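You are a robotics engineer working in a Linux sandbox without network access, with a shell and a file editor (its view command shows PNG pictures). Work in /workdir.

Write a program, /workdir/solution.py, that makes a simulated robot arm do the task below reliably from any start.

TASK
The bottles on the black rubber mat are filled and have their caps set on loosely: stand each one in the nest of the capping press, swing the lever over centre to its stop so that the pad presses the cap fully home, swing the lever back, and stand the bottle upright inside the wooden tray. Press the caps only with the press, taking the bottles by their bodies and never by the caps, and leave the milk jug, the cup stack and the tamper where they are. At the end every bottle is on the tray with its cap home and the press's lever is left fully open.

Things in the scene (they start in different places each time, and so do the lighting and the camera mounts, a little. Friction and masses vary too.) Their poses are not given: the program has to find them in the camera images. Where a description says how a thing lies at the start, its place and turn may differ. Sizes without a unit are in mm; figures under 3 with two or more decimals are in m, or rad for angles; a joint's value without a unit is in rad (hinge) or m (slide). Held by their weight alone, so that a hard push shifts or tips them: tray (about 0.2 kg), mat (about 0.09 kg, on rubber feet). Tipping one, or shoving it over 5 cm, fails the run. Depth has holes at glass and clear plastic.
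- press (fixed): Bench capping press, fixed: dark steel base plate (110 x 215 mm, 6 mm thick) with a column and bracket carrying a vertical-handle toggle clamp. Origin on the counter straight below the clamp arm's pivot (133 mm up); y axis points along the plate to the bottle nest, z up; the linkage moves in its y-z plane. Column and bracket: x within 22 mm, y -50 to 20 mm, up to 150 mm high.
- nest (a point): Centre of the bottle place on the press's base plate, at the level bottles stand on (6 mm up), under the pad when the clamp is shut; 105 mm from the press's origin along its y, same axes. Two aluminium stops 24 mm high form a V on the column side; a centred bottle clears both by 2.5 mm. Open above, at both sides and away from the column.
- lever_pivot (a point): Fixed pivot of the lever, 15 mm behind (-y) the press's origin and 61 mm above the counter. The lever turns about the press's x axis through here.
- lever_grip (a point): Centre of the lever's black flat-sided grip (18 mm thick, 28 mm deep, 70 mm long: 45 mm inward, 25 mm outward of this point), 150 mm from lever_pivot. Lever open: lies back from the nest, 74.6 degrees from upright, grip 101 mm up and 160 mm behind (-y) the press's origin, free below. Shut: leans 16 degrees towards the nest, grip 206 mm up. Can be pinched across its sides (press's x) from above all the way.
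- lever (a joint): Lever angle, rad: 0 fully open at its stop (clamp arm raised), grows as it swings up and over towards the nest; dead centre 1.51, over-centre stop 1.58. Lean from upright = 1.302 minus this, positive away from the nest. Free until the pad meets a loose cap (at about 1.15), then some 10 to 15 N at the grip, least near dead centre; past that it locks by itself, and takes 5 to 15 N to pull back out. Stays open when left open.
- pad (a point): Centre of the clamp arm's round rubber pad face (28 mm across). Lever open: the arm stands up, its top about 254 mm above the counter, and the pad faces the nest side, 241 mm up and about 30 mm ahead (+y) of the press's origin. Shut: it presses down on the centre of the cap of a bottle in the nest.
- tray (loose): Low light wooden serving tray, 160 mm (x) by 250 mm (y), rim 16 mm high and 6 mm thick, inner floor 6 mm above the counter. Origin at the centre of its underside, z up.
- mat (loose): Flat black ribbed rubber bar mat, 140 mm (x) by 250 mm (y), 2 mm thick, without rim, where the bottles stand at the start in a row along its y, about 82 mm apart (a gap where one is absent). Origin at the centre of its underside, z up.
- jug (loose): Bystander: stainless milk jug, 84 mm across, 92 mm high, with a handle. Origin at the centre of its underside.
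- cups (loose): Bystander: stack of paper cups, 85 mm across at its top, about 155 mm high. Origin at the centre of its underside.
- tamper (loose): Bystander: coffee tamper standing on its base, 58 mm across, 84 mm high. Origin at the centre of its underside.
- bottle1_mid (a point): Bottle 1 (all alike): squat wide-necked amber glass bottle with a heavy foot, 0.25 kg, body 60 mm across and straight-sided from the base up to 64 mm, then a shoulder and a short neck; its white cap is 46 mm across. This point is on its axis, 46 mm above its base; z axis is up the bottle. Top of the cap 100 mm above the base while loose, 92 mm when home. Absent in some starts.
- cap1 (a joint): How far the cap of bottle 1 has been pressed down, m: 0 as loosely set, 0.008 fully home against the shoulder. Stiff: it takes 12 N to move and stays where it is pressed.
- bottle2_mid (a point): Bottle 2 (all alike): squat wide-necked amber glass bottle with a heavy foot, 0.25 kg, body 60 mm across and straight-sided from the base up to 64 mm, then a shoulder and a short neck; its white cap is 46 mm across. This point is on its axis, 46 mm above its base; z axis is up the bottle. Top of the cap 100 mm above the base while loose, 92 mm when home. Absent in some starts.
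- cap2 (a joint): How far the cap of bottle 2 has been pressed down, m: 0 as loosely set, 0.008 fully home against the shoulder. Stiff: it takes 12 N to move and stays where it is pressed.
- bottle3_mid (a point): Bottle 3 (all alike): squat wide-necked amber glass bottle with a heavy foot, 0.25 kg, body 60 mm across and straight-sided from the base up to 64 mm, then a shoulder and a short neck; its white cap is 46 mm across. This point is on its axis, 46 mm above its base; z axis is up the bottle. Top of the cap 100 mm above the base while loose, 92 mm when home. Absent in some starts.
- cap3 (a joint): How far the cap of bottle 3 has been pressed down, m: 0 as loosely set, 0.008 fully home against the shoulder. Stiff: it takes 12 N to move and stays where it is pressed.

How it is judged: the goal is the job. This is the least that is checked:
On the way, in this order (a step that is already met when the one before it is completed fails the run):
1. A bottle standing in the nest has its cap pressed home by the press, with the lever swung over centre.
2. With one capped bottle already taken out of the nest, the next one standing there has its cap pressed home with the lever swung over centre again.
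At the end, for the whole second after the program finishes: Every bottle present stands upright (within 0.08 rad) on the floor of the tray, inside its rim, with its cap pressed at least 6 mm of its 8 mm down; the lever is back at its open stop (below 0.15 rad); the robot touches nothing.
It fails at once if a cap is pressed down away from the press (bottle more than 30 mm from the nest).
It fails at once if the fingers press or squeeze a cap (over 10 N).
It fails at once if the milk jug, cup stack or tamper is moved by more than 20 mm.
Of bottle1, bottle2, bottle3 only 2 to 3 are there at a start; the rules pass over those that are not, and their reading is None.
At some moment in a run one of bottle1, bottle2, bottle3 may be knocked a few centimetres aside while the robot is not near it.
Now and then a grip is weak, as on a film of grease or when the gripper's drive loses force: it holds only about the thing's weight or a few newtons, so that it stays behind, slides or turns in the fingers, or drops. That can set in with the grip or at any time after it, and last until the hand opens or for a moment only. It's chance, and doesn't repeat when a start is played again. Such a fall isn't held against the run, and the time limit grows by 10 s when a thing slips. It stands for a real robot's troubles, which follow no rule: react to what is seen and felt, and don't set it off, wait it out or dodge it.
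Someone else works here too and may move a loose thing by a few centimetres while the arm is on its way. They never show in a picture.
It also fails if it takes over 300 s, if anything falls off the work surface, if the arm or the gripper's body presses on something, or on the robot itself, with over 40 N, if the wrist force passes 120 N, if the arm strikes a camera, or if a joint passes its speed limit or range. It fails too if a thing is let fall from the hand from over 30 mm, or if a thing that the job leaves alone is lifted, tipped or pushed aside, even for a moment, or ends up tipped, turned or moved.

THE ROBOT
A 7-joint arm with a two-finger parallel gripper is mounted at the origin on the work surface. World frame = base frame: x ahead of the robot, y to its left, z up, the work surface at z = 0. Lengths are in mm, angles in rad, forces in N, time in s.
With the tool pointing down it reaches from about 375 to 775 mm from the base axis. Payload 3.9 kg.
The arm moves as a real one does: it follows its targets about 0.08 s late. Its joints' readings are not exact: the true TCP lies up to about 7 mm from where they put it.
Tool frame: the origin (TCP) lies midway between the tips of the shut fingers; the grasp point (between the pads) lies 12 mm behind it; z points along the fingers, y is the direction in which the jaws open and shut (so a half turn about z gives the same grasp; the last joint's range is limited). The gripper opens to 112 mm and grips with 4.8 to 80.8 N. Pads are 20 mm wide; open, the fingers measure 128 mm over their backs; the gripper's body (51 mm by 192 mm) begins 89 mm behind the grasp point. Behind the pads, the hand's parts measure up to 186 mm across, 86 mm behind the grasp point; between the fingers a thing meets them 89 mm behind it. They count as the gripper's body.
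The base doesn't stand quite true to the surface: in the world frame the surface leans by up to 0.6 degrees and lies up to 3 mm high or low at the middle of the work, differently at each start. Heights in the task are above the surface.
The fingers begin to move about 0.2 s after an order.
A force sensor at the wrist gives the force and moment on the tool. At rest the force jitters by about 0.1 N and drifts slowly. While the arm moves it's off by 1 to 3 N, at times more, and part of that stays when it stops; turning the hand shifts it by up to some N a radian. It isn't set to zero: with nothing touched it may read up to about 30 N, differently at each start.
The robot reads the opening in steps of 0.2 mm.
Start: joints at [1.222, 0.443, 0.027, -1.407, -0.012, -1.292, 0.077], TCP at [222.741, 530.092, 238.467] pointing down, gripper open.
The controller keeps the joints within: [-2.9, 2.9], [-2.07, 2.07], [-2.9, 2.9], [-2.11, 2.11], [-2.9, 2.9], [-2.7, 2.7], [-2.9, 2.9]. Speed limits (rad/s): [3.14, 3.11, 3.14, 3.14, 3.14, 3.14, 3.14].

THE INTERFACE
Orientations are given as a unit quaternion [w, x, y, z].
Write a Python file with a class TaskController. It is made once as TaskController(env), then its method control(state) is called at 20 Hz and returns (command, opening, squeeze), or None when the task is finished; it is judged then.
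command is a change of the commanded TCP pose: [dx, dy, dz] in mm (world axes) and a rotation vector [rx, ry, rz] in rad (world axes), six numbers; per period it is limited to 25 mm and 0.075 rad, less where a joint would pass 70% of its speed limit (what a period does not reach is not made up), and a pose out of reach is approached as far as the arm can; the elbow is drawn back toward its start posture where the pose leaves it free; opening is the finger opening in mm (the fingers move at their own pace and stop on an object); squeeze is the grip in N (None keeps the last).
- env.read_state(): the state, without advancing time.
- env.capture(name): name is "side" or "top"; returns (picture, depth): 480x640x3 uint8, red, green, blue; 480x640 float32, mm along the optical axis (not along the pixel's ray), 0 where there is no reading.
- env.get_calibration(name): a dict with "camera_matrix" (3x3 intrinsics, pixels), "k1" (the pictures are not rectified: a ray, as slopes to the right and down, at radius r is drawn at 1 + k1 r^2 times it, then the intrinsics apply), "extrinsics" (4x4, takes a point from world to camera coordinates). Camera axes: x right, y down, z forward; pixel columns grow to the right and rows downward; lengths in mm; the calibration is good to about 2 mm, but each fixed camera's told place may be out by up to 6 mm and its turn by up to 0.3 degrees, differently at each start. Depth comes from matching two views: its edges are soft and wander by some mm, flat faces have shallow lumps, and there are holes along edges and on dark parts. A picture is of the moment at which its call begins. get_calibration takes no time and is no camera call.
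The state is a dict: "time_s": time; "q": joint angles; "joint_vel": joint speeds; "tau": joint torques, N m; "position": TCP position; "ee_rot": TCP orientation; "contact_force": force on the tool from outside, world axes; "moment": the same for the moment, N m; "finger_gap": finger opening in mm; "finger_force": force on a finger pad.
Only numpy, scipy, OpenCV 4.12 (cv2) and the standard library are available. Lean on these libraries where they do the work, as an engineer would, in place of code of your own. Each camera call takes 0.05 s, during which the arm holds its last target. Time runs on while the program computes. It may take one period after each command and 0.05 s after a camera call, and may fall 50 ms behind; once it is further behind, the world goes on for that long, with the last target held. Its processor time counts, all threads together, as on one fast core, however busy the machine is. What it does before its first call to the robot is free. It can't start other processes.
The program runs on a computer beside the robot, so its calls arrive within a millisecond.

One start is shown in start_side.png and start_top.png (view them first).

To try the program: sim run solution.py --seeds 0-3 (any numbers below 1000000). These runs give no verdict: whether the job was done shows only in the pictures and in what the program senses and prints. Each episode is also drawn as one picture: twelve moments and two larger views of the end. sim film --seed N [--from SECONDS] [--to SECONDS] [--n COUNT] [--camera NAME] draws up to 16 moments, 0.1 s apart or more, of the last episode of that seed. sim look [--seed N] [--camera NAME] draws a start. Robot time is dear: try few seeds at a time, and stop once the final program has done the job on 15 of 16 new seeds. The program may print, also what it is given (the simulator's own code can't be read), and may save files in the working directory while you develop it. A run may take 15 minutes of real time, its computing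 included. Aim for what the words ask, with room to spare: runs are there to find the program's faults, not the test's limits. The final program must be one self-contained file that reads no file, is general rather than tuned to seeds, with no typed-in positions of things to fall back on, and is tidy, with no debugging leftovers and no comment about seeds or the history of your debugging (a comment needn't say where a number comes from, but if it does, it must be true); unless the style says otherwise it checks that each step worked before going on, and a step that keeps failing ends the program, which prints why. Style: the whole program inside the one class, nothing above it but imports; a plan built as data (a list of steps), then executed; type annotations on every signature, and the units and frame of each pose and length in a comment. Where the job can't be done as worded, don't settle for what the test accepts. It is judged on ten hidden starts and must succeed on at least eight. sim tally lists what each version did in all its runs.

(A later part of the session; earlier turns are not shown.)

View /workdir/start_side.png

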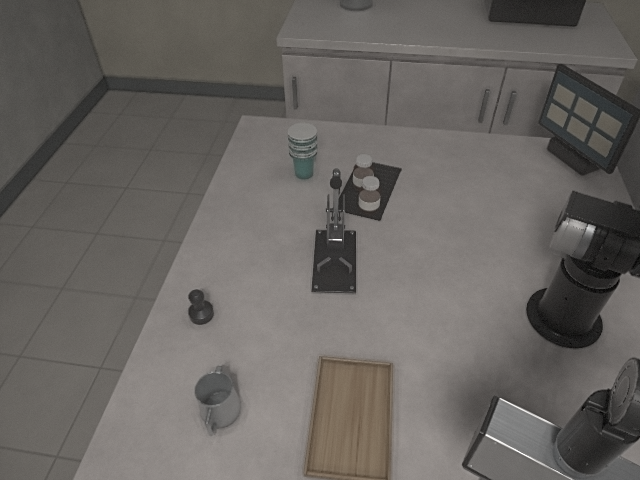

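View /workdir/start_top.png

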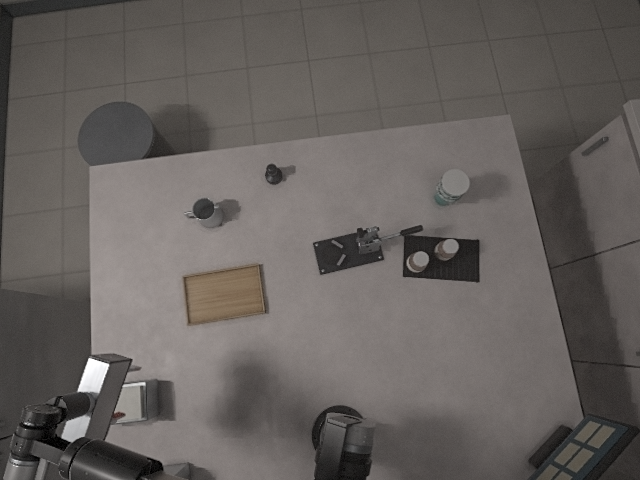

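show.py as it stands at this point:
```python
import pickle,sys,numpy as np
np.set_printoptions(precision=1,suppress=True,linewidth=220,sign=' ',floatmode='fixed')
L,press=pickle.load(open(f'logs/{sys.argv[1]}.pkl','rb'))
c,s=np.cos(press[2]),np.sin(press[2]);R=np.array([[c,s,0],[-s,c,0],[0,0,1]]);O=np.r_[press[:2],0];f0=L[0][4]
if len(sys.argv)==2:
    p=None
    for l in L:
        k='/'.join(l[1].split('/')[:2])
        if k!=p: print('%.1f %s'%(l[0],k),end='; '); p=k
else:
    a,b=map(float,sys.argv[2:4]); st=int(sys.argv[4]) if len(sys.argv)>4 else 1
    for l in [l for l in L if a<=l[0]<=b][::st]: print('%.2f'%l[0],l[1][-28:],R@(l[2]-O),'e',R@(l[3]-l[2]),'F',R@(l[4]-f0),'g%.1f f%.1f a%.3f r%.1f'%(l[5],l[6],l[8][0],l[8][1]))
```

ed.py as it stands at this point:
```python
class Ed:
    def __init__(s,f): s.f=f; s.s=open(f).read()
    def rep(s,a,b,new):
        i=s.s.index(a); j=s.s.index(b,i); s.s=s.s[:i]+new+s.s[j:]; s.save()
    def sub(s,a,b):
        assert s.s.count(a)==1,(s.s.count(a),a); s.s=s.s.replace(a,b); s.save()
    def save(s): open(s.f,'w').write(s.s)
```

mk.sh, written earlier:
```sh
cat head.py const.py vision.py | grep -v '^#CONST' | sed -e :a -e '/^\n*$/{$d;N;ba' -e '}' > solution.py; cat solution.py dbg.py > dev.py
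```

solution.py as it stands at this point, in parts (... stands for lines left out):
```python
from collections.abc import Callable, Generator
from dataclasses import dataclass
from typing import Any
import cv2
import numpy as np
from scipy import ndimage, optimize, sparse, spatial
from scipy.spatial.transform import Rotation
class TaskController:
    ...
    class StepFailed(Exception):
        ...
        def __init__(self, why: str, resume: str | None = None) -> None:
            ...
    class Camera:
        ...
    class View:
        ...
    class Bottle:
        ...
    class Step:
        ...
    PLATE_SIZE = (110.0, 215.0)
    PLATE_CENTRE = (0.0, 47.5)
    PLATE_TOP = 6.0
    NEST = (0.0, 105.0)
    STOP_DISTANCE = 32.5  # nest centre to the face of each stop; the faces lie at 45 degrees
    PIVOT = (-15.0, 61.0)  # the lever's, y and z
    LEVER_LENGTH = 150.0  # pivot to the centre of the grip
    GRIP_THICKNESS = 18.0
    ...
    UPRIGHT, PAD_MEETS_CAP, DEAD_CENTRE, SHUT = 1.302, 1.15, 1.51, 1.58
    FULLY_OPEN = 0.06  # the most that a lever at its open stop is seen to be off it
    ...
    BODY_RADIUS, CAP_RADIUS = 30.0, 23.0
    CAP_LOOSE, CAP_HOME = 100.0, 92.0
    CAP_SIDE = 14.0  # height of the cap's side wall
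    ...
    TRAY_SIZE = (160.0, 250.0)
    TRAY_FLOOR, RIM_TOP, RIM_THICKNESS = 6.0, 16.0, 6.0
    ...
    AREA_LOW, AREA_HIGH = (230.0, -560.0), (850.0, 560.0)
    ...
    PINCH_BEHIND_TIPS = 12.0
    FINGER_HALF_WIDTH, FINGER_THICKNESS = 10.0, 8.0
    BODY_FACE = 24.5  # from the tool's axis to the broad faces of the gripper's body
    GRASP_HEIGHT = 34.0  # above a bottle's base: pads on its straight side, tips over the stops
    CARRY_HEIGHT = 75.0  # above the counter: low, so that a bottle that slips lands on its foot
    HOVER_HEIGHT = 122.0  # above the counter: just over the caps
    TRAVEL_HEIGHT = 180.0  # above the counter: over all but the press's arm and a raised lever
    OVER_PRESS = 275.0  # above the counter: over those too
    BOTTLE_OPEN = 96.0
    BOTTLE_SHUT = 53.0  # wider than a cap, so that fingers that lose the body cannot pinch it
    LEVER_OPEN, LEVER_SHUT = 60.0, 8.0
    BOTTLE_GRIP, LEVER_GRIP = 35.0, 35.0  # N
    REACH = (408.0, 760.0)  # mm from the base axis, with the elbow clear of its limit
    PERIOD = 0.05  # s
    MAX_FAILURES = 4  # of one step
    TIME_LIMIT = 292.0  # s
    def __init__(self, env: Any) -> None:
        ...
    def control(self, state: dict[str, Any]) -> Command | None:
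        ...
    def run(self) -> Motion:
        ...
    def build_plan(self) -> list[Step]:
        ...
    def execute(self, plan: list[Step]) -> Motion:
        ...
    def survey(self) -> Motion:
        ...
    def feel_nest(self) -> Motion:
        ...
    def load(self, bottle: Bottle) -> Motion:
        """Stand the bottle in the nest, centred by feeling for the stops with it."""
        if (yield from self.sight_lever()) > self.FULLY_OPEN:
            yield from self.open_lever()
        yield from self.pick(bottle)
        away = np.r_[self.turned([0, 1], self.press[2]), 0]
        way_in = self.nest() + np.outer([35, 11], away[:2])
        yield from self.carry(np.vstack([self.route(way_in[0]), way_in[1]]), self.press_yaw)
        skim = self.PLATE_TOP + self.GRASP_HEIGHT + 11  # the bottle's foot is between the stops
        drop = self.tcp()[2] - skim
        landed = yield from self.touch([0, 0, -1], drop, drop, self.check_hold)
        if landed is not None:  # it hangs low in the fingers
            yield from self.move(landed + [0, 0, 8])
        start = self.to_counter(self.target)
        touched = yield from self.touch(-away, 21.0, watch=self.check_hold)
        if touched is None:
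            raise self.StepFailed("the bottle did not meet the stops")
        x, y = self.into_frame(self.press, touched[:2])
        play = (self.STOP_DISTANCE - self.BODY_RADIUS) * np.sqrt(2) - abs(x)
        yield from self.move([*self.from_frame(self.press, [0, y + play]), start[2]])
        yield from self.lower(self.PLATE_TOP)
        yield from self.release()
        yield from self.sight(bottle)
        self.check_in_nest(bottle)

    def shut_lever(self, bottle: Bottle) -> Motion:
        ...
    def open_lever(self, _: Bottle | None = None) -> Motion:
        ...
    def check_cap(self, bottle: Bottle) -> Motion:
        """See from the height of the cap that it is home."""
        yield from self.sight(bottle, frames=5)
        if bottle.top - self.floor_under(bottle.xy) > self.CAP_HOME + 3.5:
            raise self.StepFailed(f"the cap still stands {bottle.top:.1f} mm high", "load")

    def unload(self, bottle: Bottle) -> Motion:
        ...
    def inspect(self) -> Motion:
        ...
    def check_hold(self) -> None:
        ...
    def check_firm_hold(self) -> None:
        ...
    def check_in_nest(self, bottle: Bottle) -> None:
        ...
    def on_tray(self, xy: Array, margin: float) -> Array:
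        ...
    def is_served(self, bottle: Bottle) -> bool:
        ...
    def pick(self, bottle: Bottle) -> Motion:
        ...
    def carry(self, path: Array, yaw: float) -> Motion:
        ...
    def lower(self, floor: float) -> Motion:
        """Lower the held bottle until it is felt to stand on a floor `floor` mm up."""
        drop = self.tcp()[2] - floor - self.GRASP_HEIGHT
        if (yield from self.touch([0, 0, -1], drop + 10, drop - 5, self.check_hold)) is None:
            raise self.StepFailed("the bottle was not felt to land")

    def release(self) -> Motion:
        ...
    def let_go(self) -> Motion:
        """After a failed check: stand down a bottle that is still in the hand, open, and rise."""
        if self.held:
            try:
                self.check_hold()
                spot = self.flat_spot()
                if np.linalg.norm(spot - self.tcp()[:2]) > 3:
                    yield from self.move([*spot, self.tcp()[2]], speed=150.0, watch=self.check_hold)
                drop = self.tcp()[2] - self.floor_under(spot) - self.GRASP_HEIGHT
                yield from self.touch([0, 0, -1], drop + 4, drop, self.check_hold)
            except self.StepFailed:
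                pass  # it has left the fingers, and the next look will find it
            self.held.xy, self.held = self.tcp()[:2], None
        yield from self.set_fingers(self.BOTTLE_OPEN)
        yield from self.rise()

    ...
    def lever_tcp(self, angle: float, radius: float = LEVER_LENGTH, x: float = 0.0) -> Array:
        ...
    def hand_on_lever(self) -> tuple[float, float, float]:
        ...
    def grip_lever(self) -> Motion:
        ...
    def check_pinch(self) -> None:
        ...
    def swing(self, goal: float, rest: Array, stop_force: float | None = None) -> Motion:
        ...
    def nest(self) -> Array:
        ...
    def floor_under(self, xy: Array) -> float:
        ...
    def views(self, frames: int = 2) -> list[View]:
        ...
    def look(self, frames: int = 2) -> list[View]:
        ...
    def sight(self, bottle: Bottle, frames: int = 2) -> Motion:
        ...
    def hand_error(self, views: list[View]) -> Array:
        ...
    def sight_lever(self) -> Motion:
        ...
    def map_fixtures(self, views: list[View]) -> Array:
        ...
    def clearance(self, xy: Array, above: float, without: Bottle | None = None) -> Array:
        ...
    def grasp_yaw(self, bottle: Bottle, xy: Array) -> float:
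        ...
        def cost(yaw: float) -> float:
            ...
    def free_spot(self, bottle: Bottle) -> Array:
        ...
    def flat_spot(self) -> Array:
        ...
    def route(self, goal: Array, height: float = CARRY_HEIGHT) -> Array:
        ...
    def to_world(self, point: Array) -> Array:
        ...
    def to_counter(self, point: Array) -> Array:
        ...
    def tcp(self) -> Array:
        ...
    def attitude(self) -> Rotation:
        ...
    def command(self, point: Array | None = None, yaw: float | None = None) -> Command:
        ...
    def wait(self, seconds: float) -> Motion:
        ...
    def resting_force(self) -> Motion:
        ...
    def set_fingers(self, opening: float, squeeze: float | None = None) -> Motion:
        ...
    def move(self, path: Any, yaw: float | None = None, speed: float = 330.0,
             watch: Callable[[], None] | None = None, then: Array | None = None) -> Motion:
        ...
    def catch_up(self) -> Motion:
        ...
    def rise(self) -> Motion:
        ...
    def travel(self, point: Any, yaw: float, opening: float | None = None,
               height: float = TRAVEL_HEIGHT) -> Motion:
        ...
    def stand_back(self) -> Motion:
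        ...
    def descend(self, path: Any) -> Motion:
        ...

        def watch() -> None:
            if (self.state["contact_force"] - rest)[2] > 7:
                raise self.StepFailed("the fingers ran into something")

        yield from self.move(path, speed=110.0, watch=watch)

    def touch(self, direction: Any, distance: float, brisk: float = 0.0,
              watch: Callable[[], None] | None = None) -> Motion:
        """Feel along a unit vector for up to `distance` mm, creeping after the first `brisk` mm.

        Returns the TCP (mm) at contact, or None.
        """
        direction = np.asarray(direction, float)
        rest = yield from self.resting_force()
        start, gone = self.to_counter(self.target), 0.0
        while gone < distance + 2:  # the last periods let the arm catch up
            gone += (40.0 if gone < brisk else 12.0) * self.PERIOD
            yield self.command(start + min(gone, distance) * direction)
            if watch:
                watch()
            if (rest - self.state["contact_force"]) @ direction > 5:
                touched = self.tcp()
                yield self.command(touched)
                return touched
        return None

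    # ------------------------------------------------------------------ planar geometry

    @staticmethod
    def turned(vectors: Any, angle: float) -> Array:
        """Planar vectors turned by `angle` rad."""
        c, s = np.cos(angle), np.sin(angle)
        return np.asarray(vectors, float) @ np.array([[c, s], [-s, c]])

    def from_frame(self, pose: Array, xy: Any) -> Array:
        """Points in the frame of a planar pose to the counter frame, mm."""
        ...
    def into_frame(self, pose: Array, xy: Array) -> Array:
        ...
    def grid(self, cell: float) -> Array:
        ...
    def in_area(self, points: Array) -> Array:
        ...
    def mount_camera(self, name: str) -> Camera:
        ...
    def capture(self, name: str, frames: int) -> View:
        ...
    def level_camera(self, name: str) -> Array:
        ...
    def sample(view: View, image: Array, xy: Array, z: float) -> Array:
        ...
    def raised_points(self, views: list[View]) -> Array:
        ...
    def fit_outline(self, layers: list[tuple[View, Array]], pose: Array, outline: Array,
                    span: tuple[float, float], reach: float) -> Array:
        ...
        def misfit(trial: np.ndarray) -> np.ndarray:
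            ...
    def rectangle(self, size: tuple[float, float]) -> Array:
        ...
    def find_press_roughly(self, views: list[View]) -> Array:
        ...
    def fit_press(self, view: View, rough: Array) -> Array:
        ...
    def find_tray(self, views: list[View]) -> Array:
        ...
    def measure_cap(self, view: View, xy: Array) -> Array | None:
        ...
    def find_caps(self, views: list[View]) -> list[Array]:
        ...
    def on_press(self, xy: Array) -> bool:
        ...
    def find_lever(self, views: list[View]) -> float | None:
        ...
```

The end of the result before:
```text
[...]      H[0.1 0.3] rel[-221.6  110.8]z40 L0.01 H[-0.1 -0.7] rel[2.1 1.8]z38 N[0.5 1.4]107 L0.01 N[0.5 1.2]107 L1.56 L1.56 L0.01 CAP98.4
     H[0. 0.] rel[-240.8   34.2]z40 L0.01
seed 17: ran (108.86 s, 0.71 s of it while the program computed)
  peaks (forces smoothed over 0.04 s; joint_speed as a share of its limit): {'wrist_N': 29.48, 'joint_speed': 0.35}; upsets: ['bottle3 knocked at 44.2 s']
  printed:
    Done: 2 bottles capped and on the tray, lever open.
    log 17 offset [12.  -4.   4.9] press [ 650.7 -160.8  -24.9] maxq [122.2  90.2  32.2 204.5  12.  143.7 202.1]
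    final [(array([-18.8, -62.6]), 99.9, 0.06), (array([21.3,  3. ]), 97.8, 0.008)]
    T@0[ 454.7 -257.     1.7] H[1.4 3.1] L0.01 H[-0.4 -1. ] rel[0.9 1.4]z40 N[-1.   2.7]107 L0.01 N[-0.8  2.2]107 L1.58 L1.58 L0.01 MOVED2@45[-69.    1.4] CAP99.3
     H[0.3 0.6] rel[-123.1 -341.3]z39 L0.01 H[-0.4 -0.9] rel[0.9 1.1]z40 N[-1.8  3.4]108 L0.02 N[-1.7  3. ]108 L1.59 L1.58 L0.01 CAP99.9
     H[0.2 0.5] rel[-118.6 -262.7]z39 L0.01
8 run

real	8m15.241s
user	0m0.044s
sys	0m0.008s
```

```bash
cd /workdir; python3 show.py 12 71.5 75.5 4; echo; python3 show.py 13 118 121.9 4; echo; python3 show.py 14 22 24.6 4; echo; python3 show.py 16 76.8 79.4 4; echo; python3 show.py 18 47.5 49.2 2; echo; python3 show.py 18 53 54.6 2; echo; python3 show.py 16 48.4 50.6 2
```

```text
71.52 load/touch [ -0.1 116.3  52.6] e [ 0.1 -1.5 -0.4] F [ 0.1  0.0 -2.8] g59.4 f35.0 a2.845 r131.3
71.72 load/touch [ -0.3 113.9  51.4] e [ 0.3 -1.5  0.9] F [ 0.0 -0.3 -2.3] g59.4 f35.0 a2.854 r128.9
71.92 load/touch [ -0.7 111.2  49.9] e [ 0.7 -1.2  2.3] F [ 0.2 -0.2 -2.7] g59.4 f35.0 a2.865 r126.3
72.12 load/touch [ -0.8 108.8  49.8] e [ 0.8 -1.2  2.5] F [ 0.0  0.2 -3.4] g59.4 f35.0 a2.867 r123.8
72.32 load/touch [   0.0  106.6   52.2] e [-0.0 -1.4  0.1] F [-0.3  0.8 -2.8] g59.4 f35.0 a2.847 r121.7
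72.52 load/touch [ -0.6 105.3  52.6] e [-0.0  0.0  0.0] F [-3.8  5.8 -2.0] g59.4 f35.0 a2.843 r120.4
72.72 load/move [ -0.6 105.2  52.8] e [ 0.6  3.1 -0.5] F [-3.5  6.1 -3.1] g59.4 f35.0 a2.841 r120.2
72.92 ad/lower/touch/resting_force [ -0.6 105.2  52.8] e [ 0.6  3.1 -0.6] F [-4.6  5.7 -3.3] g59.4 f35.0 a2.841 r120.3
73.12 load/lower/touch [ -0.6 105.2  52.8] e [ 0.6  3.1 -6.6] F [-4.6  5.9 -3.6] g59.4 f35.0 a2.841 r120.3
73.32 load/lower/touch [   0.9  106.4   51.2] e [-0.9  1.9 -8.7] F [-10.1   9.3  -1.1] g59.4 f34.9 a2.855 r121.4
73.52 load/lower/touch [   1.1  106.6   49.0] e [-1.1  1.6 -8.9] F [-9.7  9.1 -0.5] g59.4 f34.9 a2.873 r121.6
73.72 load/lower/touch [   1.2  106.8   46.6] e [-1.2  1.5 -8.9] F [-9.0  8.9 -0.8] g59.4 f34.9 a2.892 r121.8
73.92 load/lower/touch [   1.3  106.9   44.2] e [-1.3  1.3 -8.9] F [-8.1  8.4 -0.6] g59.4 f35.0 a2.912 r122.0
74.12 load/lower/touch [   1.4  107.1   41.8] e [-1.4  1.2 -9.0] F [-8.1  7.7 -1.0] g59.4 f35.0 a2.932 r122.3
74.32 load/lower/touch [   1.5  107.2   39.4] e [-1.5  1.1 -9.0] F [-7.2  7.4 -1.6] g59.4 f35.0 a2.951 r122.6
74.52 load/lower/touch [   1.6  107.3   37.1] e [-1.6  0.9 -7.7] F [-6.7  6.6 -1.7] g59.4 f35.0 a2.970 r122.9
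74.72 let_go/touch/resting_force [   1.6  107.4   36.8] e [-1.6  0.9 -7.4] F [-6.6  6.5 -1.5] g59.4 f35.0 a2.972 r123.0
74.92 let_go/touch [   1.6  107.4   36.7] e [-1.6  0.9 -8.1] F [-6.7  6.4 -1.6] g59.4 f35.0 a2.973 r123.0
75.12 let_go/set_fingers [   1.6  107.4   36.6] e [-1.6  0.9 -8.0] F [-6.7  6.2 -1.5] g59.4 f35.0 a2.974 r123.0
75.32 let_go/set_fingers [   3.3  106.7   36.7] e [-3.3  1.6 -8.1] F [ 1.0 -0.1  0.7] g67.2 f0.0 a2.974 r122.3

118.03 load/touch [ -0.0 116.1  52.1] e [ 0.0 -1.9 -0.3] F [ 0.1  0.3 -1.8] g59.7 f34.8 a2.850 r131.2
118.23 load/touch [ -0.4 113.3  50.5] e [ 0.4 -1.5  1.3] F [-0.1 -0.1 -2.8] g59.7 f34.8 a2.861 r128.4
118.43 load/touch [ -0.8 110.4  49.1] e [ 0.8 -1.0  2.7] F [-0.1  0.1 -3.0] g59.7 f34.8 a2.872 r125.4
118.63 load/touch [ -0.5 108.4  50.3] e [ 0.5 -1.4  1.4] F [-0.2 -0.2 -2.6] g59.7 f34.8 a2.862 r123.4
118.83 load/touch [ -0.5 106.9  51.9] e [ 0.5 -2.3 -0.1] F [-1.7  2.1 -2.7] g59.7 f34.8 a2.849 r121.9
119.03 load/move [ -0.8 106.1  52.2] e [ 0.3  1.1 -0.2] F [-2.6  5.1 -3.9] g59.7 f34.7 a2.846 r121.2
119.23 load/move [ -0.6 106.3  52.4] e [ 0.6  2.7 -0.6] F [-5.9  5.3 -3.2] g59.7 f34.7 a2.845 r121.4
119.43 ad/lower/touch/resting_force [ -0.5 106.3  52.5] e [ 0.5  2.7 -0.7] F [-5.4  5.3 -3.2] g59.7 f34.7 a2.844 r121.4
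119.63 load/lower/touch [ -0.5 106.4  52.5] e [ 0.5  2.7 -8.7] F [-6.3  5.0 -2.9] g59.7 f34.7 a2.844 r121.4
119.83 load/lower/touch [   1.1  107.6   49.5] e [-1.1  1.4 -8.2] F [-8.3  7.9 -1.0] g59.7 f34.7 a2.868 r122.6
120.03 load/lower/touch [   1.4  108.0   47.6] e [-1.4  1.1 -8.6] F [-8.4  7.9 -1.1] g59.7 f34.7 a2.885 r123.0
120.23 load/lower/touch [   1.5  108.1   45.2] e [-1.5  0.9 -8.6] F [-7.3  7.5 -1.1] g59.7 f34.7 a2.904 r123.2
120.43 load/lower/touch [   1.6  108.3   42.8] e [-1.6  0.8 -8.6] F [-7.0  6.9 -1.2] g59.7 f34.7 a2.923 r123.4
120.63 load/lower/touch [   1.7  108.4   40.4] e [-1.7  0.6 -8.6] F [-6.7  6.1 -1.3] g59.7 f34.7 a2.942 r123.7
120.83 load/lower/touch [   1.8  108.6   38.0] e [-1.8  0.5 -8.6] F [-5.7  5.4 -1.8] g59.7 f34.7 a2.962 r124.1
121.03 load/lower/touch [   1.8  108.7   36.4] e [-1.8  0.4 -7.1] F [-5.0  4.7 -1.4] g59.7 f34.7 a2.975 r124.3
121.23 let_go/touch [   1.8  108.7   36.4] e [-1.8  0.4 -7.4] F [-5.0  4.8 -1.4] g59.7 f34.7 a2.975 r124.3
121.43 let_go/set_fingers [   1.8  108.7   36.4] e [-1.8  0.4 -7.4] F [-5.0  5.0 -1.4] g59.7 f34.7 a2.975 r124.3
121.63 let_go/set_fingers [   2.7  108.3   36.5] e [-2.7  0.7 -7.6] F [ 0.2 -1.5  0.3] g62.5 f0.0 a2.974 r123.9
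121.83 let_go/set_fingers [   2.8  106.6   33.3] e [-2.8  2.5 -4.4] F [ 0.5 -1.1  0.4] g85.4 f0.0 a3.001 r122.6

22.02 load/touch [ -0.1 116.3  51.5] e [ 0.1 -1.5 -0.2] F [-0.2 -0.1 -2.2] g59.4 f35.0 a2.854 r131.3
22.22 load/touch [ -0.6 113.8  49.9] e [ 0.6 -1.4  1.4] F [-0.0 -0.6 -2.0] g59.4 f35.0 a2.865 r128.8
22.42 load/touch [ -1.0 111.0  48.3] e [ 1.0 -1.0  3.0] F [-0.1 -0.1 -2.9] g59.4 f35.0 a2.878 r126.0
22.62 load/touch [ -0.4 109.0  50.3] e [ 0.4 -1.4  1.0] F [-0.1 -0.4 -2.3] g59.4 f35.0 a2.862 r124.0
22.82 load/touch [ -0.1 106.9  51.7] e [ 0.1 -1.7 -0.3] F [-0.1 -0.4 -2.0] g59.4 f35.0 a2.851 r121.9
23.02 load/touch [ -0.0 104.5  51.9] e [ 0.0 -1.7 -0.6] F [-0.4 -0.2 -2.2] g59.4 f35.0 a2.849 r119.5
23.22 load/touch [ -0.0 102.1  51.9] e [ 0.0 -1.7 -0.6] F [-0.1 -0.4 -2.5] g59.4 f35.0 a2.848 r117.1
23.42 load/touch [ -0.0 100.2  52.0] e [ 0.0 -2.2 -0.7] F [-0.5  1.2 -2.0] g59.4 f35.0 a2.847 r115.3
23.62 load/touch [  0.0  97.7  52.0] e [-0.0 -2.1 -0.7] F [-0.2  1.2 -1.9] g59.4 f35.0 a2.846 r112.8
23.82 load/touch [  0.0  95.5  52.0] e [-0.0 -0.5 -0.7] F [-0.2  1.1 -2.0] g59.4 f35.0 a2.845 r110.5
24.02 let_go/touch [  0.0  95.3  52.0] e [-0.0 -0.3 -2.7] F [-0.1  1.2 -1.8] g59.4 f35.0 a2.845 r110.4
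24.22 let_go/touch [  0.7  96.0  50.6] e [-0.7 -1.0 -9.3] F [-1.5  0.6 -1.7] g59.4 f35.0 a2.858 r111.0
24.42 let_go/touch [  0.6  96.5  42.0] e [-0.6 -1.5 -5.8] F [-1.9  2.8  1.0] g59.4 f35.0 a2.936 r111.8

76.82 load/touch [   0.0  116.0   50.5] e [-0.0 -3.0 -0.1] F [-0.1 -0.1 -2.2] g59.4 f35.0 a2.861 r131.0
77.02 load/touch [ -0.3 113.9  50.5] e [ 0.3 -3.3 -0.1] F [ 0.2 -0.3 -2.5] g59.4 f35.0 a2.861 r128.9
77.22 load/touch [ -0.9 110.4  50.5] e [ 0.9 -2.2 -0.1] F [ 0.1  0.1 -2.7] g59.4 f35.0 a2.861 r125.4
77.42 load/touch [   0.4  107.4   51.1] e [-0.4 -1.6 -0.7] F [ 0.3 -0.1 -2.2] g59.4 f35.0 a2.856 r122.5
77.62 load/touch [   0.5  105.4   50.7] e [-0.5 -2.0 -0.4] F [-0.1 -0.1 -2.3] g59.4 f35.0 a2.858 r120.4
77.82 load/touch [   0.3  103.0   50.9] e [-0.3 -2.0 -0.5] F [ 0.0  0.5 -2.4] g59.4 f35.0 a2.857 r118.0
78.02 load/touch [   0.3  100.5   51.0] e [-0.3 -1.9 -0.6] F [-0.3  0.8 -2.3] g59.4 f35.0 a2.856 r115.5
78.22 load/touch [  0.3  98.0  51.0] e [-0.3 -1.8 -0.6] F [-0.2  1.1 -2.3] g59.4 f35.0 a2.855 r113.0
78.42 load/touch [  0.3  95.5  51.0] e [-0.3 -0.5 -0.6] F [-0.3  0.8 -2.0] g59.4 f35.0 a2.854 r110.5
78.62 let_go/touch/resting_force [  0.3  94.9  51.1] e [-0.3  0.1 -0.7] F [-0.3  0.9 -1.9] g59.4 f35.0 a2.854 r109.9
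78.82 let_go/touch [  0.3  94.9  49.0] e [-0.3  0.1 -6.6] F [ 0.9  0.9 -1.6] g59.4 f35.0 a2.873 r109.9
79.02 let_go/set_fingers [  1.3  95.5  43.9] e [-0.0 -0.2  0.3] F [-6.8  9.1 32.6] g59.4 f35.0 a2.919 r110.6
79.22 let_go/set_fingers [  1.3  95.5  44.0] e [-0.0 -0.2  0.2] F [-4.9  5.9 25.3] g59.4 f35.0 a2.918 r110.6

47.52 unload/pick/set_fingers [ -0.5 103.3  40.2] e [ 0.1 -0.3 -0.2] F [ 0.2  0.1  0.4] g95.9 f0.0 a2.947 r118.6
47.62 unload/pick/set_fingers [ -0.5 103.2  40.2] e [ 0.2 -0.3 -0.2] F [ 0.2  0.3  0.1] g95.9 f0.0 a2.947 r118.6
47.72 unload/pick/set_fingers [ -0.6 103.2  40.2] e [ 0.2 -0.3 -0.2] F [-0.1  0.1  0.2] g93.4 f0.0 a2.947 r118.5
47.82 unload/pick/set_fingers [ -0.6 103.2  40.2] e [ 0.2 -0.2 -0.2] F [ 0.2  0.3  0.3] g82.4 f0.0 a2.947 r118.5
47.92 unload/pick/set_fingers [ -0.6 103.2  40.2] e [ 0.3 -0.2 -0.2] F [ 0.2  0.2  0.4] g70.2 f0.0 a2.947 r118.5
48.02 unload/pick/set_fingers [ -0.6 103.1  40.2] e [ 0.2 -0.2 -0.2] F [ 0.5  0.1 -0.4] g59.4 f35.0 a2.947 r118.5
48.12 unload/pick/move [ -0.6 103.1  40.2] e [ 0.2 -0.2  0.7] F [ 0.2  0.3 -0.1] g59.4 f35.0 a2.947 r118.4
48.22 unload/pick/move [ -0.7 103.2  40.2] e [ 0.3 -0.2  5.2] F [ 0.6  0.1  0.3] g59.4 f35.0 a2.947 r118.5
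48.32 let_go/touch/resting_force [ -1.4 103.0  40.5] e [ 1.1 -0.1  8.5] F [ 1.7  1.1 -1.9] g59.7 f21.1 a2.944 r118.3
48.42 let_go/touch [ -2.0 102.6  43.9] e [ 1.7  0.3  3.1] F [-0.2 -0.0 -1.3] g59.7 f18.0 a2.916 r117.7
48.52 let_go/touch [ -1.6 102.7  45.2] e [ 1.3  0.3  0.6] F [ 0.1  0.1  0.1] g59.4 f35.0 a2.905 r117.7
48.62 let_go/touch [ -1.6 102.7  45.2] e [ 1.3  0.3 -0.6] F [ 0.0 -0.0 -0.2] g59.4 f35.0 a2.905 r117.7
48.72 let_go/touch [ -1.0 102.9  45.2] e [ 0.7 -0.0 -0.7] F [ 0.5  0.2 -1.6] g59.4 f35.0 a2.905 r118.0
48.82 let_go/touch [ -0.5 103.3  45.2] e [ 0.1 -0.4 -0.7] F [-0.0 -0.4 -2.2] g59.4 f35.0 a2.905 r118.4
48.92 let_go/set_fingers [ -0.3 103.6  45.2] e [-0.0 -0.7 -0.7] F [-0.2  0.0 -2.3] g59.4 f35.0 a2.905 r118.6
49.02 let_go/set_fingers [ -0.2 103.5  45.2] e [-0.2 -0.6 -0.7] F [ 0.1  0.1 -2.0] g59.4 f35.0 a2.905 r118.6
49.12 let_go/set_fingers [   0.0  103.4   45.3] e [-0.4 -0.5 -0.8] F [ 0.2  0.2  0.7] g62.2 f0.0 a2.904 r118.4

53.04 unload/pick/descend/move [ -1.7 105.4  40.1] e [ 0.2 -0.6 -0.1] F [ 0.1  0.2 -0.1] g95.9 f0.0 a2.947 r120.7
53.14 unload/pick/set_fingers [ -1.7 105.4  40.1] e [ 0.2 -0.5 -0.1] F [-0.1  0.2  0.0] g95.9 f0.0 a2.946 r120.7
53.24 unload/pick/set_fingers [ -1.7 105.4  40.1] e [ 0.2 -0.5 -0.1] F [ 0.2  0.1  0.2] g95.9 f0.0 a2.946 r120.7
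53.34 unload/pick/set_fingers [ -1.7 105.3  40.1] e [ 0.2 -0.5 -0.1] F [ 0.0  0.2  0.1] g93.4 f0.0 a2.946 r120.6
53.44 unload/pick/set_fingers [ -1.7 105.3  40.1] e [ 0.2 -0.4 -0.1] F [ 0.0  0.3  0.2] g82.4 f0.0 a2.946 r120.6
53.54 unload/pick/set_fingers [ -1.6 105.3  40.1] e [ 0.2 -0.4 -0.1] F [-0.1  0.0  0.3] g70.2 f0.0 a2.946 r120.6
53.64 unload/pick/set_fingers [ -1.6 105.3  40.2] e [ 0.1 -0.4 -0.2] F [-0.3  0.2  0.3] g59.4 f35.0 a2.946 r120.6
53.74 unload/pick/move [ -1.6 105.2  40.2] e [ 0.1 -0.4  0.7] F [-0.2  0.1  0.9] g59.4 f35.0 a2.946 r120.6
53.84 let_go/touch/resting_force [ -1.6 105.2  40.2] e [ 0.1 -0.4  2.5] F [ 0.3  0.1  0.4] g59.7 f12.6 a2.946 r120.6
53.94 let_go/touch [ -1.6 105.2  40.2] e [ 0.1 -0.4  0.5] F [ 0.1  0.1  0.5] g59.7 f11.5 a2.946 r120.6
54.04 let_go/touch [ -1.7 105.2  40.2] e [ 0.2 -0.3 -0.7] F [ 0.2  0.4  0.9] g59.7 f11.4 a2.946 r120.5
54.14 let_go/touch [ -1.7 105.2  40.2] e [ 0.2 -0.3 -1.6] F [ 0.1  0.3  0.8] g59.7 f11.4 a2.946 r120.5
54.24 let_go/touch [ -1.7 104.9  40.2] e [ 0.2 -0.0 -1.6] F [ 0.1 -0.1 -0.0] g59.7 f11.4 a2.946 r120.2
54.34 let_go/set_fingers [ -1.6 104.6  40.2] e [ 0.1  0.3 -1.7] F [-0.0  0.5  0.0] g59.7 f11.4 a2.946 r119.9
54.44 let_go/set_fingers [ -1.4 104.8  40.2] e [-0.1  0.0 -1.7] F [-0.2  0.1  0.2] g59.7 f11.4 a2.946 r120.2
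54.54 let_go/set_fingers [ -1.3 105.3  40.2] e [-0.2 -0.4 -1.7] F [ 0.1 -0.2  0.1] g59.7 f11.4 a2.946 r120.6

48.44 unload/pick/set_fingers [   0.2  103.8   40.3] e [ 0.3 -0.3 -0.3] F [ 0.2 -0.1 -0.4] g95.9 f0.0 a2.946 r119.1
48.54 unload/pick/set_fingers [   0.1  103.8   40.3] e [ 0.3 -0.3 -0.3] F [ 0.0 -0.0 -0.1] g88.2 f0.0 a2.946 r119.2
48.64 unload/pick/set_fingers [   0.0  103.9   40.4] e [ 0.4 -0.3 -0.4] F [ 0.2 -0.1 -0.4] g76.3 f0.0 a2.945 r119.2
48.74 unload/pick/set_fingers [ -0.1 103.9  40.4] e [ 0.5 -0.3 -0.4] F [ 0.1 -0.1 -0.3] g63.9 f0.0 a2.945 r119.2
48.84 unload/pick/set_fingers [ -0.1 103.9  40.4] e [ 0.6 -0.3 -0.4] F [ 0.4 -0.1 -1.1] g59.4 f34.9 a2.945 r119.2
48.94 unload/pick/move [ -0.1 103.9  40.5] e [ 0.6 -0.4  2.2] F [ 0.8 -0.3  0.3] g59.7 f26.2 a2.944 r119.2
49.04 let_go/touch/resting_force [   0.4  103.8   40.9] e [ 0.1 -0.3  1.8] F [ 0.1 -0.0 -0.8] g59.9 f7.9 a2.941 r119.1
49.14 let_go/touch [   0.5  103.8   41.4] e [-0.0 -0.3 -1.3] F [ 0.1 -0.0 -0.8] g59.9 f7.8 a2.937 r119.1
49.24 let_go/touch [   0.4  103.8   41.4] e [ 0.0 -0.3 -2.5] F [ 0.1 -0.3 -0.8] g59.9 f7.8 a2.937 r119.0
49.34 let_go/touch [   0.2  103.8   40.8] e [ 0.2 -0.2 -2.7] F [-0.5  0.0  0.6] g59.9 f7.8 a2.941 r119.0
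49.44 let_go/touch [   0.7  103.7   39.7] e [-0.2 -0.1 -1.6] F [-0.4 -0.0  0.4] g59.9 f7.8 a2.951 r119.0
49.54 let_go/set_fingers [   0.7  103.7   39.3] e [-0.3 -0.2 -1.1] F [-0.3  0.1  0.4] g59.9 f7.8 a2.955 r119.1
49.64 let_go/set_fingers [   0.8  103.7   39.1] e [-0.3 -0.2 -1.0] F [-0.5 -0.2  0.5] g59.9 f7.8 a2.956 r119.1
49.74 let_go/set_fingers [   0.8  103.7   39.0] e [-0.3 -0.2 -0.9] F [-0.4  0.1  0.4] g59.9 f7.8 a2.957 r119.1
49.84 let_go/set_fingers [   0.9  103.8   38.9] e [-0.4 -0.2 -0.7] F [ 0.1 -0.3 -0.2] g67.6 f0.0 a2.958 r119.2
49.94 let_go/set_fingers [   0.8  103.8   38.8] e [-0.3 -0.3 -0.6] F [ 0.0 -0.1 -0.3] g79.6 f0.0 a2.958 r119.2
50.04 let_go/set_fingers [   0.7  103.8   38.8] e [-0.2 -0.2 -0.6] F [ 0.1 -0.2 -0.0] g91.7 f0.0 a2.959 r119.2
50.14 let_go/set_fingers [   0.6  103.8   38.7] e [-0.2 -0.2 -0.6] F [ 0.2 -0.0 -0.2] g95.5 f0.0 a2.959 r119.2
50.24 let_go/rise/move [   0.5  103.8   38.7] e [-0.1 -0.2  1.8] F [ 0.4 -0.1 -0.3] g95.9 f0.0 a2.959 r119.2
50.34 let_go/rise/move [   0.5  103.8   38.7] e [-0.1 -0.3 13.6] F [ 0.4 -0.2 -1.0] g95.9 f0.0 a2.959 r119.2
50.44 let_go/rise/move [ -1.4 104.2  44.5] e [ 1.9 -0.6 29.0] F [-0.4 -1.1 -2.4] g95.9 f0.0 a2.910 r119.2
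50.54 let_go/rise/move [ -1.4 104.1  63.7] e [ 1.9 -0.6 40.5] F [ 1.9  0.3 -1.5] g95.9 f0.0 a2.750 r120.0
```

```bash
cd /workdir; python3 - <<'E'
from ed import Ed
c=Ed('const.py')
c.s=c.s[:c.s.index("    def touch(")]+'''    def touch(self, direction: Any, distance: float, brisk: float = 0.0,
              watch: Callable[[], None] | None = None) -> Motion:
        """Feel along a unit vector for up to `distance` mm, creeping after the first `brisk` mm.

        Returns the TCP (mm) at contact, or None. Joint friction makes the arm lag by some mm at
        these speeds, so the distance is judged by where the arm is, not by what was commanded.
        """
        direction, origin = np.asarray(direction, float), self.tcp()
        rest = yield from self.resting_force()
        start = self.to_counter(self.target)
        gone = (start - origin) @ direction
        start -= gone * direction
        while (self.tcp() - origin) @ direction < distance and gone < distance + 15:
            gone += (40.0 if gone < brisk else 12.0) * self.PERIOD
            yield self.command(start + gone * direction)
            if watch:
                watch()
            if (rest - self.state["contact_force"]) @ direction > 5:
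                touched = self.tcp()
                yield self.command(touched)
                return touched
        yield self.command(start + distance * direction)
        return None

'''; c.save()
c.rep('        """Stand the bottle in the nest','        yield from self.lower(self.PLATE_TOP)','''        """Stand the bottle in the nest, sliding it in from the open side."""
        if (yield from self.sight_lever()) > self.FULLY_OPEN:
            yield from self.open_lever()
        yield from self.pick(bottle)
        away = np.r_[self.turned([0, 1], self.press[2]), 0]
        way_in = self.nest() + np.outer([35, 12], away[:2])
        yield from self.carry(np.vstack([self.route(way_in[0]), way_in[1]]), self.press_yaw)
        drop = self.tcp()[2] - self.PLATE_TOP - self.GRASP_HEIGHT - 12  # foot between the stops
        landed = yield from self.touch([0, 0, -1], drop, drop, self.check_hold)
        if landed is not None:  # it hangs low in the fingers
            yield from self.move(landed + [0, 0, 8])
        slide = (self.tcp()[:2] - self.nest()) @ away[:2] - 2  # erring away from the stops
        touched = yield from self.touch(-away, slide, watch=self.check_hold)
        if touched is not None:
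            yield from self.move(touched + 5 * away)
''')
c.sub("self.touch([0, 0, -1], drop + 10, drop - 5,","self.touch([0, 0, -1], drop + 8, drop - 5,")
c.sub("self.touch([0, 0, -1], drop + 4, drop,","self.touch([0, 0, -1], drop + 3, drop - 3,")
c.sub("self.CAP_HOME + 3.5:","(self.CAP_HOME + self.CAP_LOOSE) / 2:")
c.sub('''        if bottle.top - self.floor_under(bottle.xy) > (self.CAP_HOME + self.CAP_LOOSE) / 2:
            raise self.StepFailed(f"the cap still stands {bottle.top:.1f} mm high", "load")''','''        height = bottle.top - self.floor_under(bottle.xy)
        if height > (self.CAP_HOME + self.CAP_LOOSE) / 2:
            raise self.StepFailed(f"the bottle is still {height:.1f} mm tall", "load")''')
E
sh mk.sh; cat dev.py - > fault.py <<'E'
_C=TaskController
class TaskController(_C):
    """dev only: command a feeble squeeze at chosen moments, to exercise the recovery code"""
    done=set(); on=False
    def control(s,st):
        r=super().control(st)
        if r is None: return r
        tag=s.L[-1][1]; a=s.hand_on_lever()[0]; p=s.tcp()
        conds={'rim':tag.startswith('unload/carry') and s.on_tray(p[:2],-60.) and not s.on_tray(p[:2],-30.),
               'mid':tag.startswith('load/carry') and np.linalg.norm(p[:2]-s.nest())<110,
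               'shut':tag.startswith('shut_lever/swing') and a>1.1,
               'open':tag.startswith('open_lever/swing'),
               'open2':tag.startswith('open_lever/swing') and a<0.8 and 'open' in s.done and not s.on}
        for k,v in conds.items():
            if v and k not in s.done and not s.on: s.done.add(k); s.on=k; print('inject',k,st['time_s'])
        if s.on and r[1]>55: s.on=False
        if s.on=='open2': return r[0],30.,4.8
        return (r[0],r[1],4.8) if s.on else r
E
time sim run fault.py --seeds 18-19
```

```text
seed 18: ran (145.33 s, 0.93 s of it while the program computed)
  peaks (forces smoothed over 0.04 s; joint_speed as a share of its limit): {'wrist_N': 22.34, 'joint_speed': 0.32}; upsets: ['bottle1 knocked at 12.4 s', 'tray was moved 35 mm at 45.9 s']
  printed:
    inject mid 19.6667
    19.7 s, load (bottle 1): the grip has weakened to 5 N
    33.5 s, load (bottle 1): the bottle is not seated in the nest (7 mm off)
    inject shut 50.6667
    54.6 s, shut lever (bottle 1): the lever is at 1.58 rad, not felt at its shut stop
    inject open 61.7667
    inject rim 76.475
    76.5 s, unload (bottle 1): the grip has weakened to 5 N
    inject open2 117.575
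    117.9 s, open lever (bottle 2): the lever slipped (gap 26.0 mm)
    Done: 2 bottles capped and on the tray, lever open.
    log 19 offset [ 2.9 -0.3  5.4] press [599.3 -85.5   4.9] maxq [122.2  78.3  35.  189.3  15.8 148.4 202.4]
    final [(array([-20.3, -66.2]), 98.1, 0.08), (array([22.7,  1.3]), 97.4, 0.053)]
    T@0[ 501.8 -345.3    2.5] H[-0.1  0.9] L0.00 MOVED1@15[-26.5 -37.6] H[ 0.1 -1.8] L0.01 MOVED1@24[  5.2 -13. ] H[ 0.3 -1.6] rel[0.9 2. ]z40 MOVED1@33[-0.9  5. ] N[0.5 7.1]106 L0.02 H[ 0.1 -1. ] rel[0.7 1.7]z40 N[1.5 1.1]106 L0.00 N[1.6 0.7]106 L1.58 L1.58 L1.58 L1.58 L0.01 CAP98.5
     T@69[31.3 15.8 -0.4] H[ 0.1 -0.7] H[0.1 0.6] rel[-108.1 -408. ]z42 L0.02 H[ 0.  -0.3] rel[0.6 2.1]z39 N[1.3 3.7]106 L0.01 N[1.3 3.5]106 L1.58 L1.58 L0.51 L0.02 CAP99.1
     H[ 0.1 -1. ] rel[ -64.2 -342.7]z45 L0.03
seed 19: ran (194.1 s, 1.55 s of it while the program computed)
  peaks (forces smoothed over 0.04 s; joint_speed as a share of its limit): {'wrist_N': 24.96, 'joint_speed': 0.37}; upsets: ['bottle3 knocked at 13.6 s']
  printed:
    inject mid 20.2
    20.2 s, load (bottle 1): the grip has weakened to 5 N
    26.4 s, load (bottle 1): the grip has weakened to 20 N
    inject shut 46.2
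    50.1 s, shut lever (bottle 1): the lever is at 1.51 rad, not felt at its shut stop
    inject open 57.35
    inject rim 73.9833
    74.0 s, unload (bottle 1): the grip has weakened to 5 N
    inject open2 116.5667
    116.9 s, open lever (bottle 2): the lever slipped (gap 25.7 mm)
    Done: 3 bottles capped and on the tray, lever open.
    log 20 offset [-0.1 -4.3  5. ] press [651.1 -84.5 -36.7] maxq [122.2  93.5  36.4 188.   13.4 154.2 203.5]
    final [(array([-19.4, -64.6]), 99.5, 0.041), (array([23. ,  2.6]), 98.2, 0.045), (array([-18.4,  69.6]), 99.0, 0.015)]
    T@0[ 475.8 -370.9   -0.1] H[1.4 1.9] L0.00 MOVED3@15[-33.4 -16.9] H[-0.8 -1.1] L0.01 H[-0.1 -0.1] L-0.00 H[0.1 0.1] rel[0.6 1.8]z40 N[-1.7  2.6]107 L-0.00 N[-1.5  2.5]107 L1.51 L1.56 L1.55 L1.56 L-0.00 CAP100.1
     H[0.3 0.4] MOVED1@78[-1.4  4.9] H[-0. -0.] rel[  56.  -504.8]z41 MOVED1@88[-1.6  4.8] L0.00 H[ 0.1 -2.3] rel[0.1 2.3]z39 N[-0.6  2. ]107 L-0.00 N[-1.8  2.5]107 L1.56 L1.56 L0.55 L0.00 CAP99.6
     H[1.  1.3] rel[  49.5 -426.6]z40 L-0.00 H[-0.7 -0.9] rel[0.5 2.1]z39 N[-2.3  3. ]107 L0.00 N[-2.7  3.1]108 L1.55 L1.56 L0.00 CAP99.3
     H[0.3 0.4] rel[ -23.  -395.5]z40 L-0.00
seed 18 drawn, picture: /workdir/pics/film_33_18.png
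seed 19 drawn, picture: /workdir/pics/film_33_19.png
2 run

real	4m50.016s
user	0m0.043s
sys	0m0.012s
```

```bash
cd /workdir; cat dev.py - > fault2.py <<'E'
_C=TaskController
class TaskController(_C):
    """dev only: let the bottle fall mid-carry, hiding it from the controller for a moment"""
    done=set(); t0=-9
    def control(s,st):
        t=st['time_s']
        if t-s.t0<0.5: st=dict(st,finger_gap=59.4,finger_force=35.)
        r=super().control(st)
        if r is None: return r
        tag=s.L[-1][1]; p=s.tcp()
        conds={'rim':tag.startswith('unload/carry') and s.on_tray(p[:2],-62.),
               'mid':tag.startswith('load/carry') and np.linalg.norm(p[:2]-s.nest())<200}
        for k,v in conds.items():
            if v and k not in s.done: s.done.add(k); s.t0=t; print('inject',k,t)
        if t>100: s.TIME_LIMIT=0 if tag.startswith('load') else 200
        if t-s.t0<0.2: return r[0],64.,r[2]
        return r
E
time sim run fault2.py --seeds 18-19
```

```text
seed 18: ran (120.75 s, 1.05 s of it while the program computed)
  peaks (forces smoothed over 0.04 s; joint_speed as a share of its limit): {'wrist_N': 18.5, 'joint_speed': 0.31}; upsets: ['bottle1 knocked at 12.7 s', 'tray was moved 35 mm at 34.6 s']
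  printed:
    inject mid 19.3083
    19.8 s, load (bottle 1): the grip has weakened to 0 N
    inject rim 58.1083
    58.6 s, unload (bottle 1): the grip has weakened to 0 N
    Done: 2 bottles capped and on the tray, lever open.
    log 21 offset [ 2.9 -0.3  5.4] press [599.4 -85.5   4.9] maxq [122.2  78.2  35.1 190.6  16.3 134.2 202.4]
    final [(array([-17.6, -64.7]), 98.0, 0.058), (array([25. , -0.2]), 97.2, 0.052)]
    T@0[ 501.9 -345.3    2.4] H[-0.   0.6] L0.00 MOVED1@15[-27.1 -37.7] H[ 0.1 -1.3] L0.01 MOVED1@22[-23.9   6. ] H[ 0.  -0.7] rel[0.9 1.5]z40 N[2.7 5. ]106 L0.01 N[2.7 5.1]106 L1.58 L1.58 L0.01 CAP98.7
     T@51[31.4 15.9 -0.4] H[ 0.  -0.5] MOVED1@60[6.8 3. ] H[0.7 2. ] rel[-108.4 -408.4]z41 L0.03 H[ 0. -0.] rel[0.6 2.1]z39 N[1.6 3.9]107 L0.01 N[1.9 2.6]105 L1.58 L1.57 L0.02 CAP98.5
     H[ 0.  -0.3] rel[ -63.4 -344.2]z42 L0.02
seed 19: ran (122.11 s, 1.56 s of it while the program computed)
  peaks (forces smoothed over 0.04 s; joint_speed as a share of its limit): {'wrist_N': 24.8, 'joint_speed': 0.37}; upsets: ['bottle3 knocked at 13.6 s']
  printed:
    inject mid 19.8
    20.3 s, load (bottle 1): the grip has weakened to 0 N
    inject rim 60.3167
    60.8 s, unload (bottle 1): the grip has weakened to 0 N
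    Stopped: out of time.
    log 22 offset [ 0.  -4.3  5. ] press [651.1 -84.6 -36.7] maxq [122.2  93.5  26.3 183.7  12.9 147.3 167.8]
    final [(array([-20.3, -67.7]), 99.5, 0.007), (array([21.2,  2.7]), 97.6, 0.028), (array([-46.3, 738.6]), 102.0, 0.073)]
    T@0[ 475.9 -370.9   -0.2] H[1.4 1.8] L0.00 MOVED3@16[-33.2 -17. ] H[-0.8 -1.1] L-0.00 H[-0.3 -0.4] rel[0.4 2.1]z41 N[-1.3  2.5]107 L0.00 N[-1.5  2.3]107 L1.56 L1.55 L0.00 CAP99.5
     H[0.1 0.2] H[0.2 0.3] rel[  55.8 -504.7]z41 L0.00 H[ 0.1 -2.1] rel[0.1 2.3]z39 N[-1.2  2.5]107 L-0.00 N[-2.1  3. ]107 L1.56 L1.56 L-0.00 CAP99.8
     H[0.2 0.3] rel[  48.7 -426.2]z40 L-0.00
seed 18 drawn, picture: /workdir/pics/film_35_18.png
seed 19 drawn, picture: /workdir/pics/film_35_19.png
2 run

real	2m56.528s
user	0m0.024s
sys	0m0.020s
```

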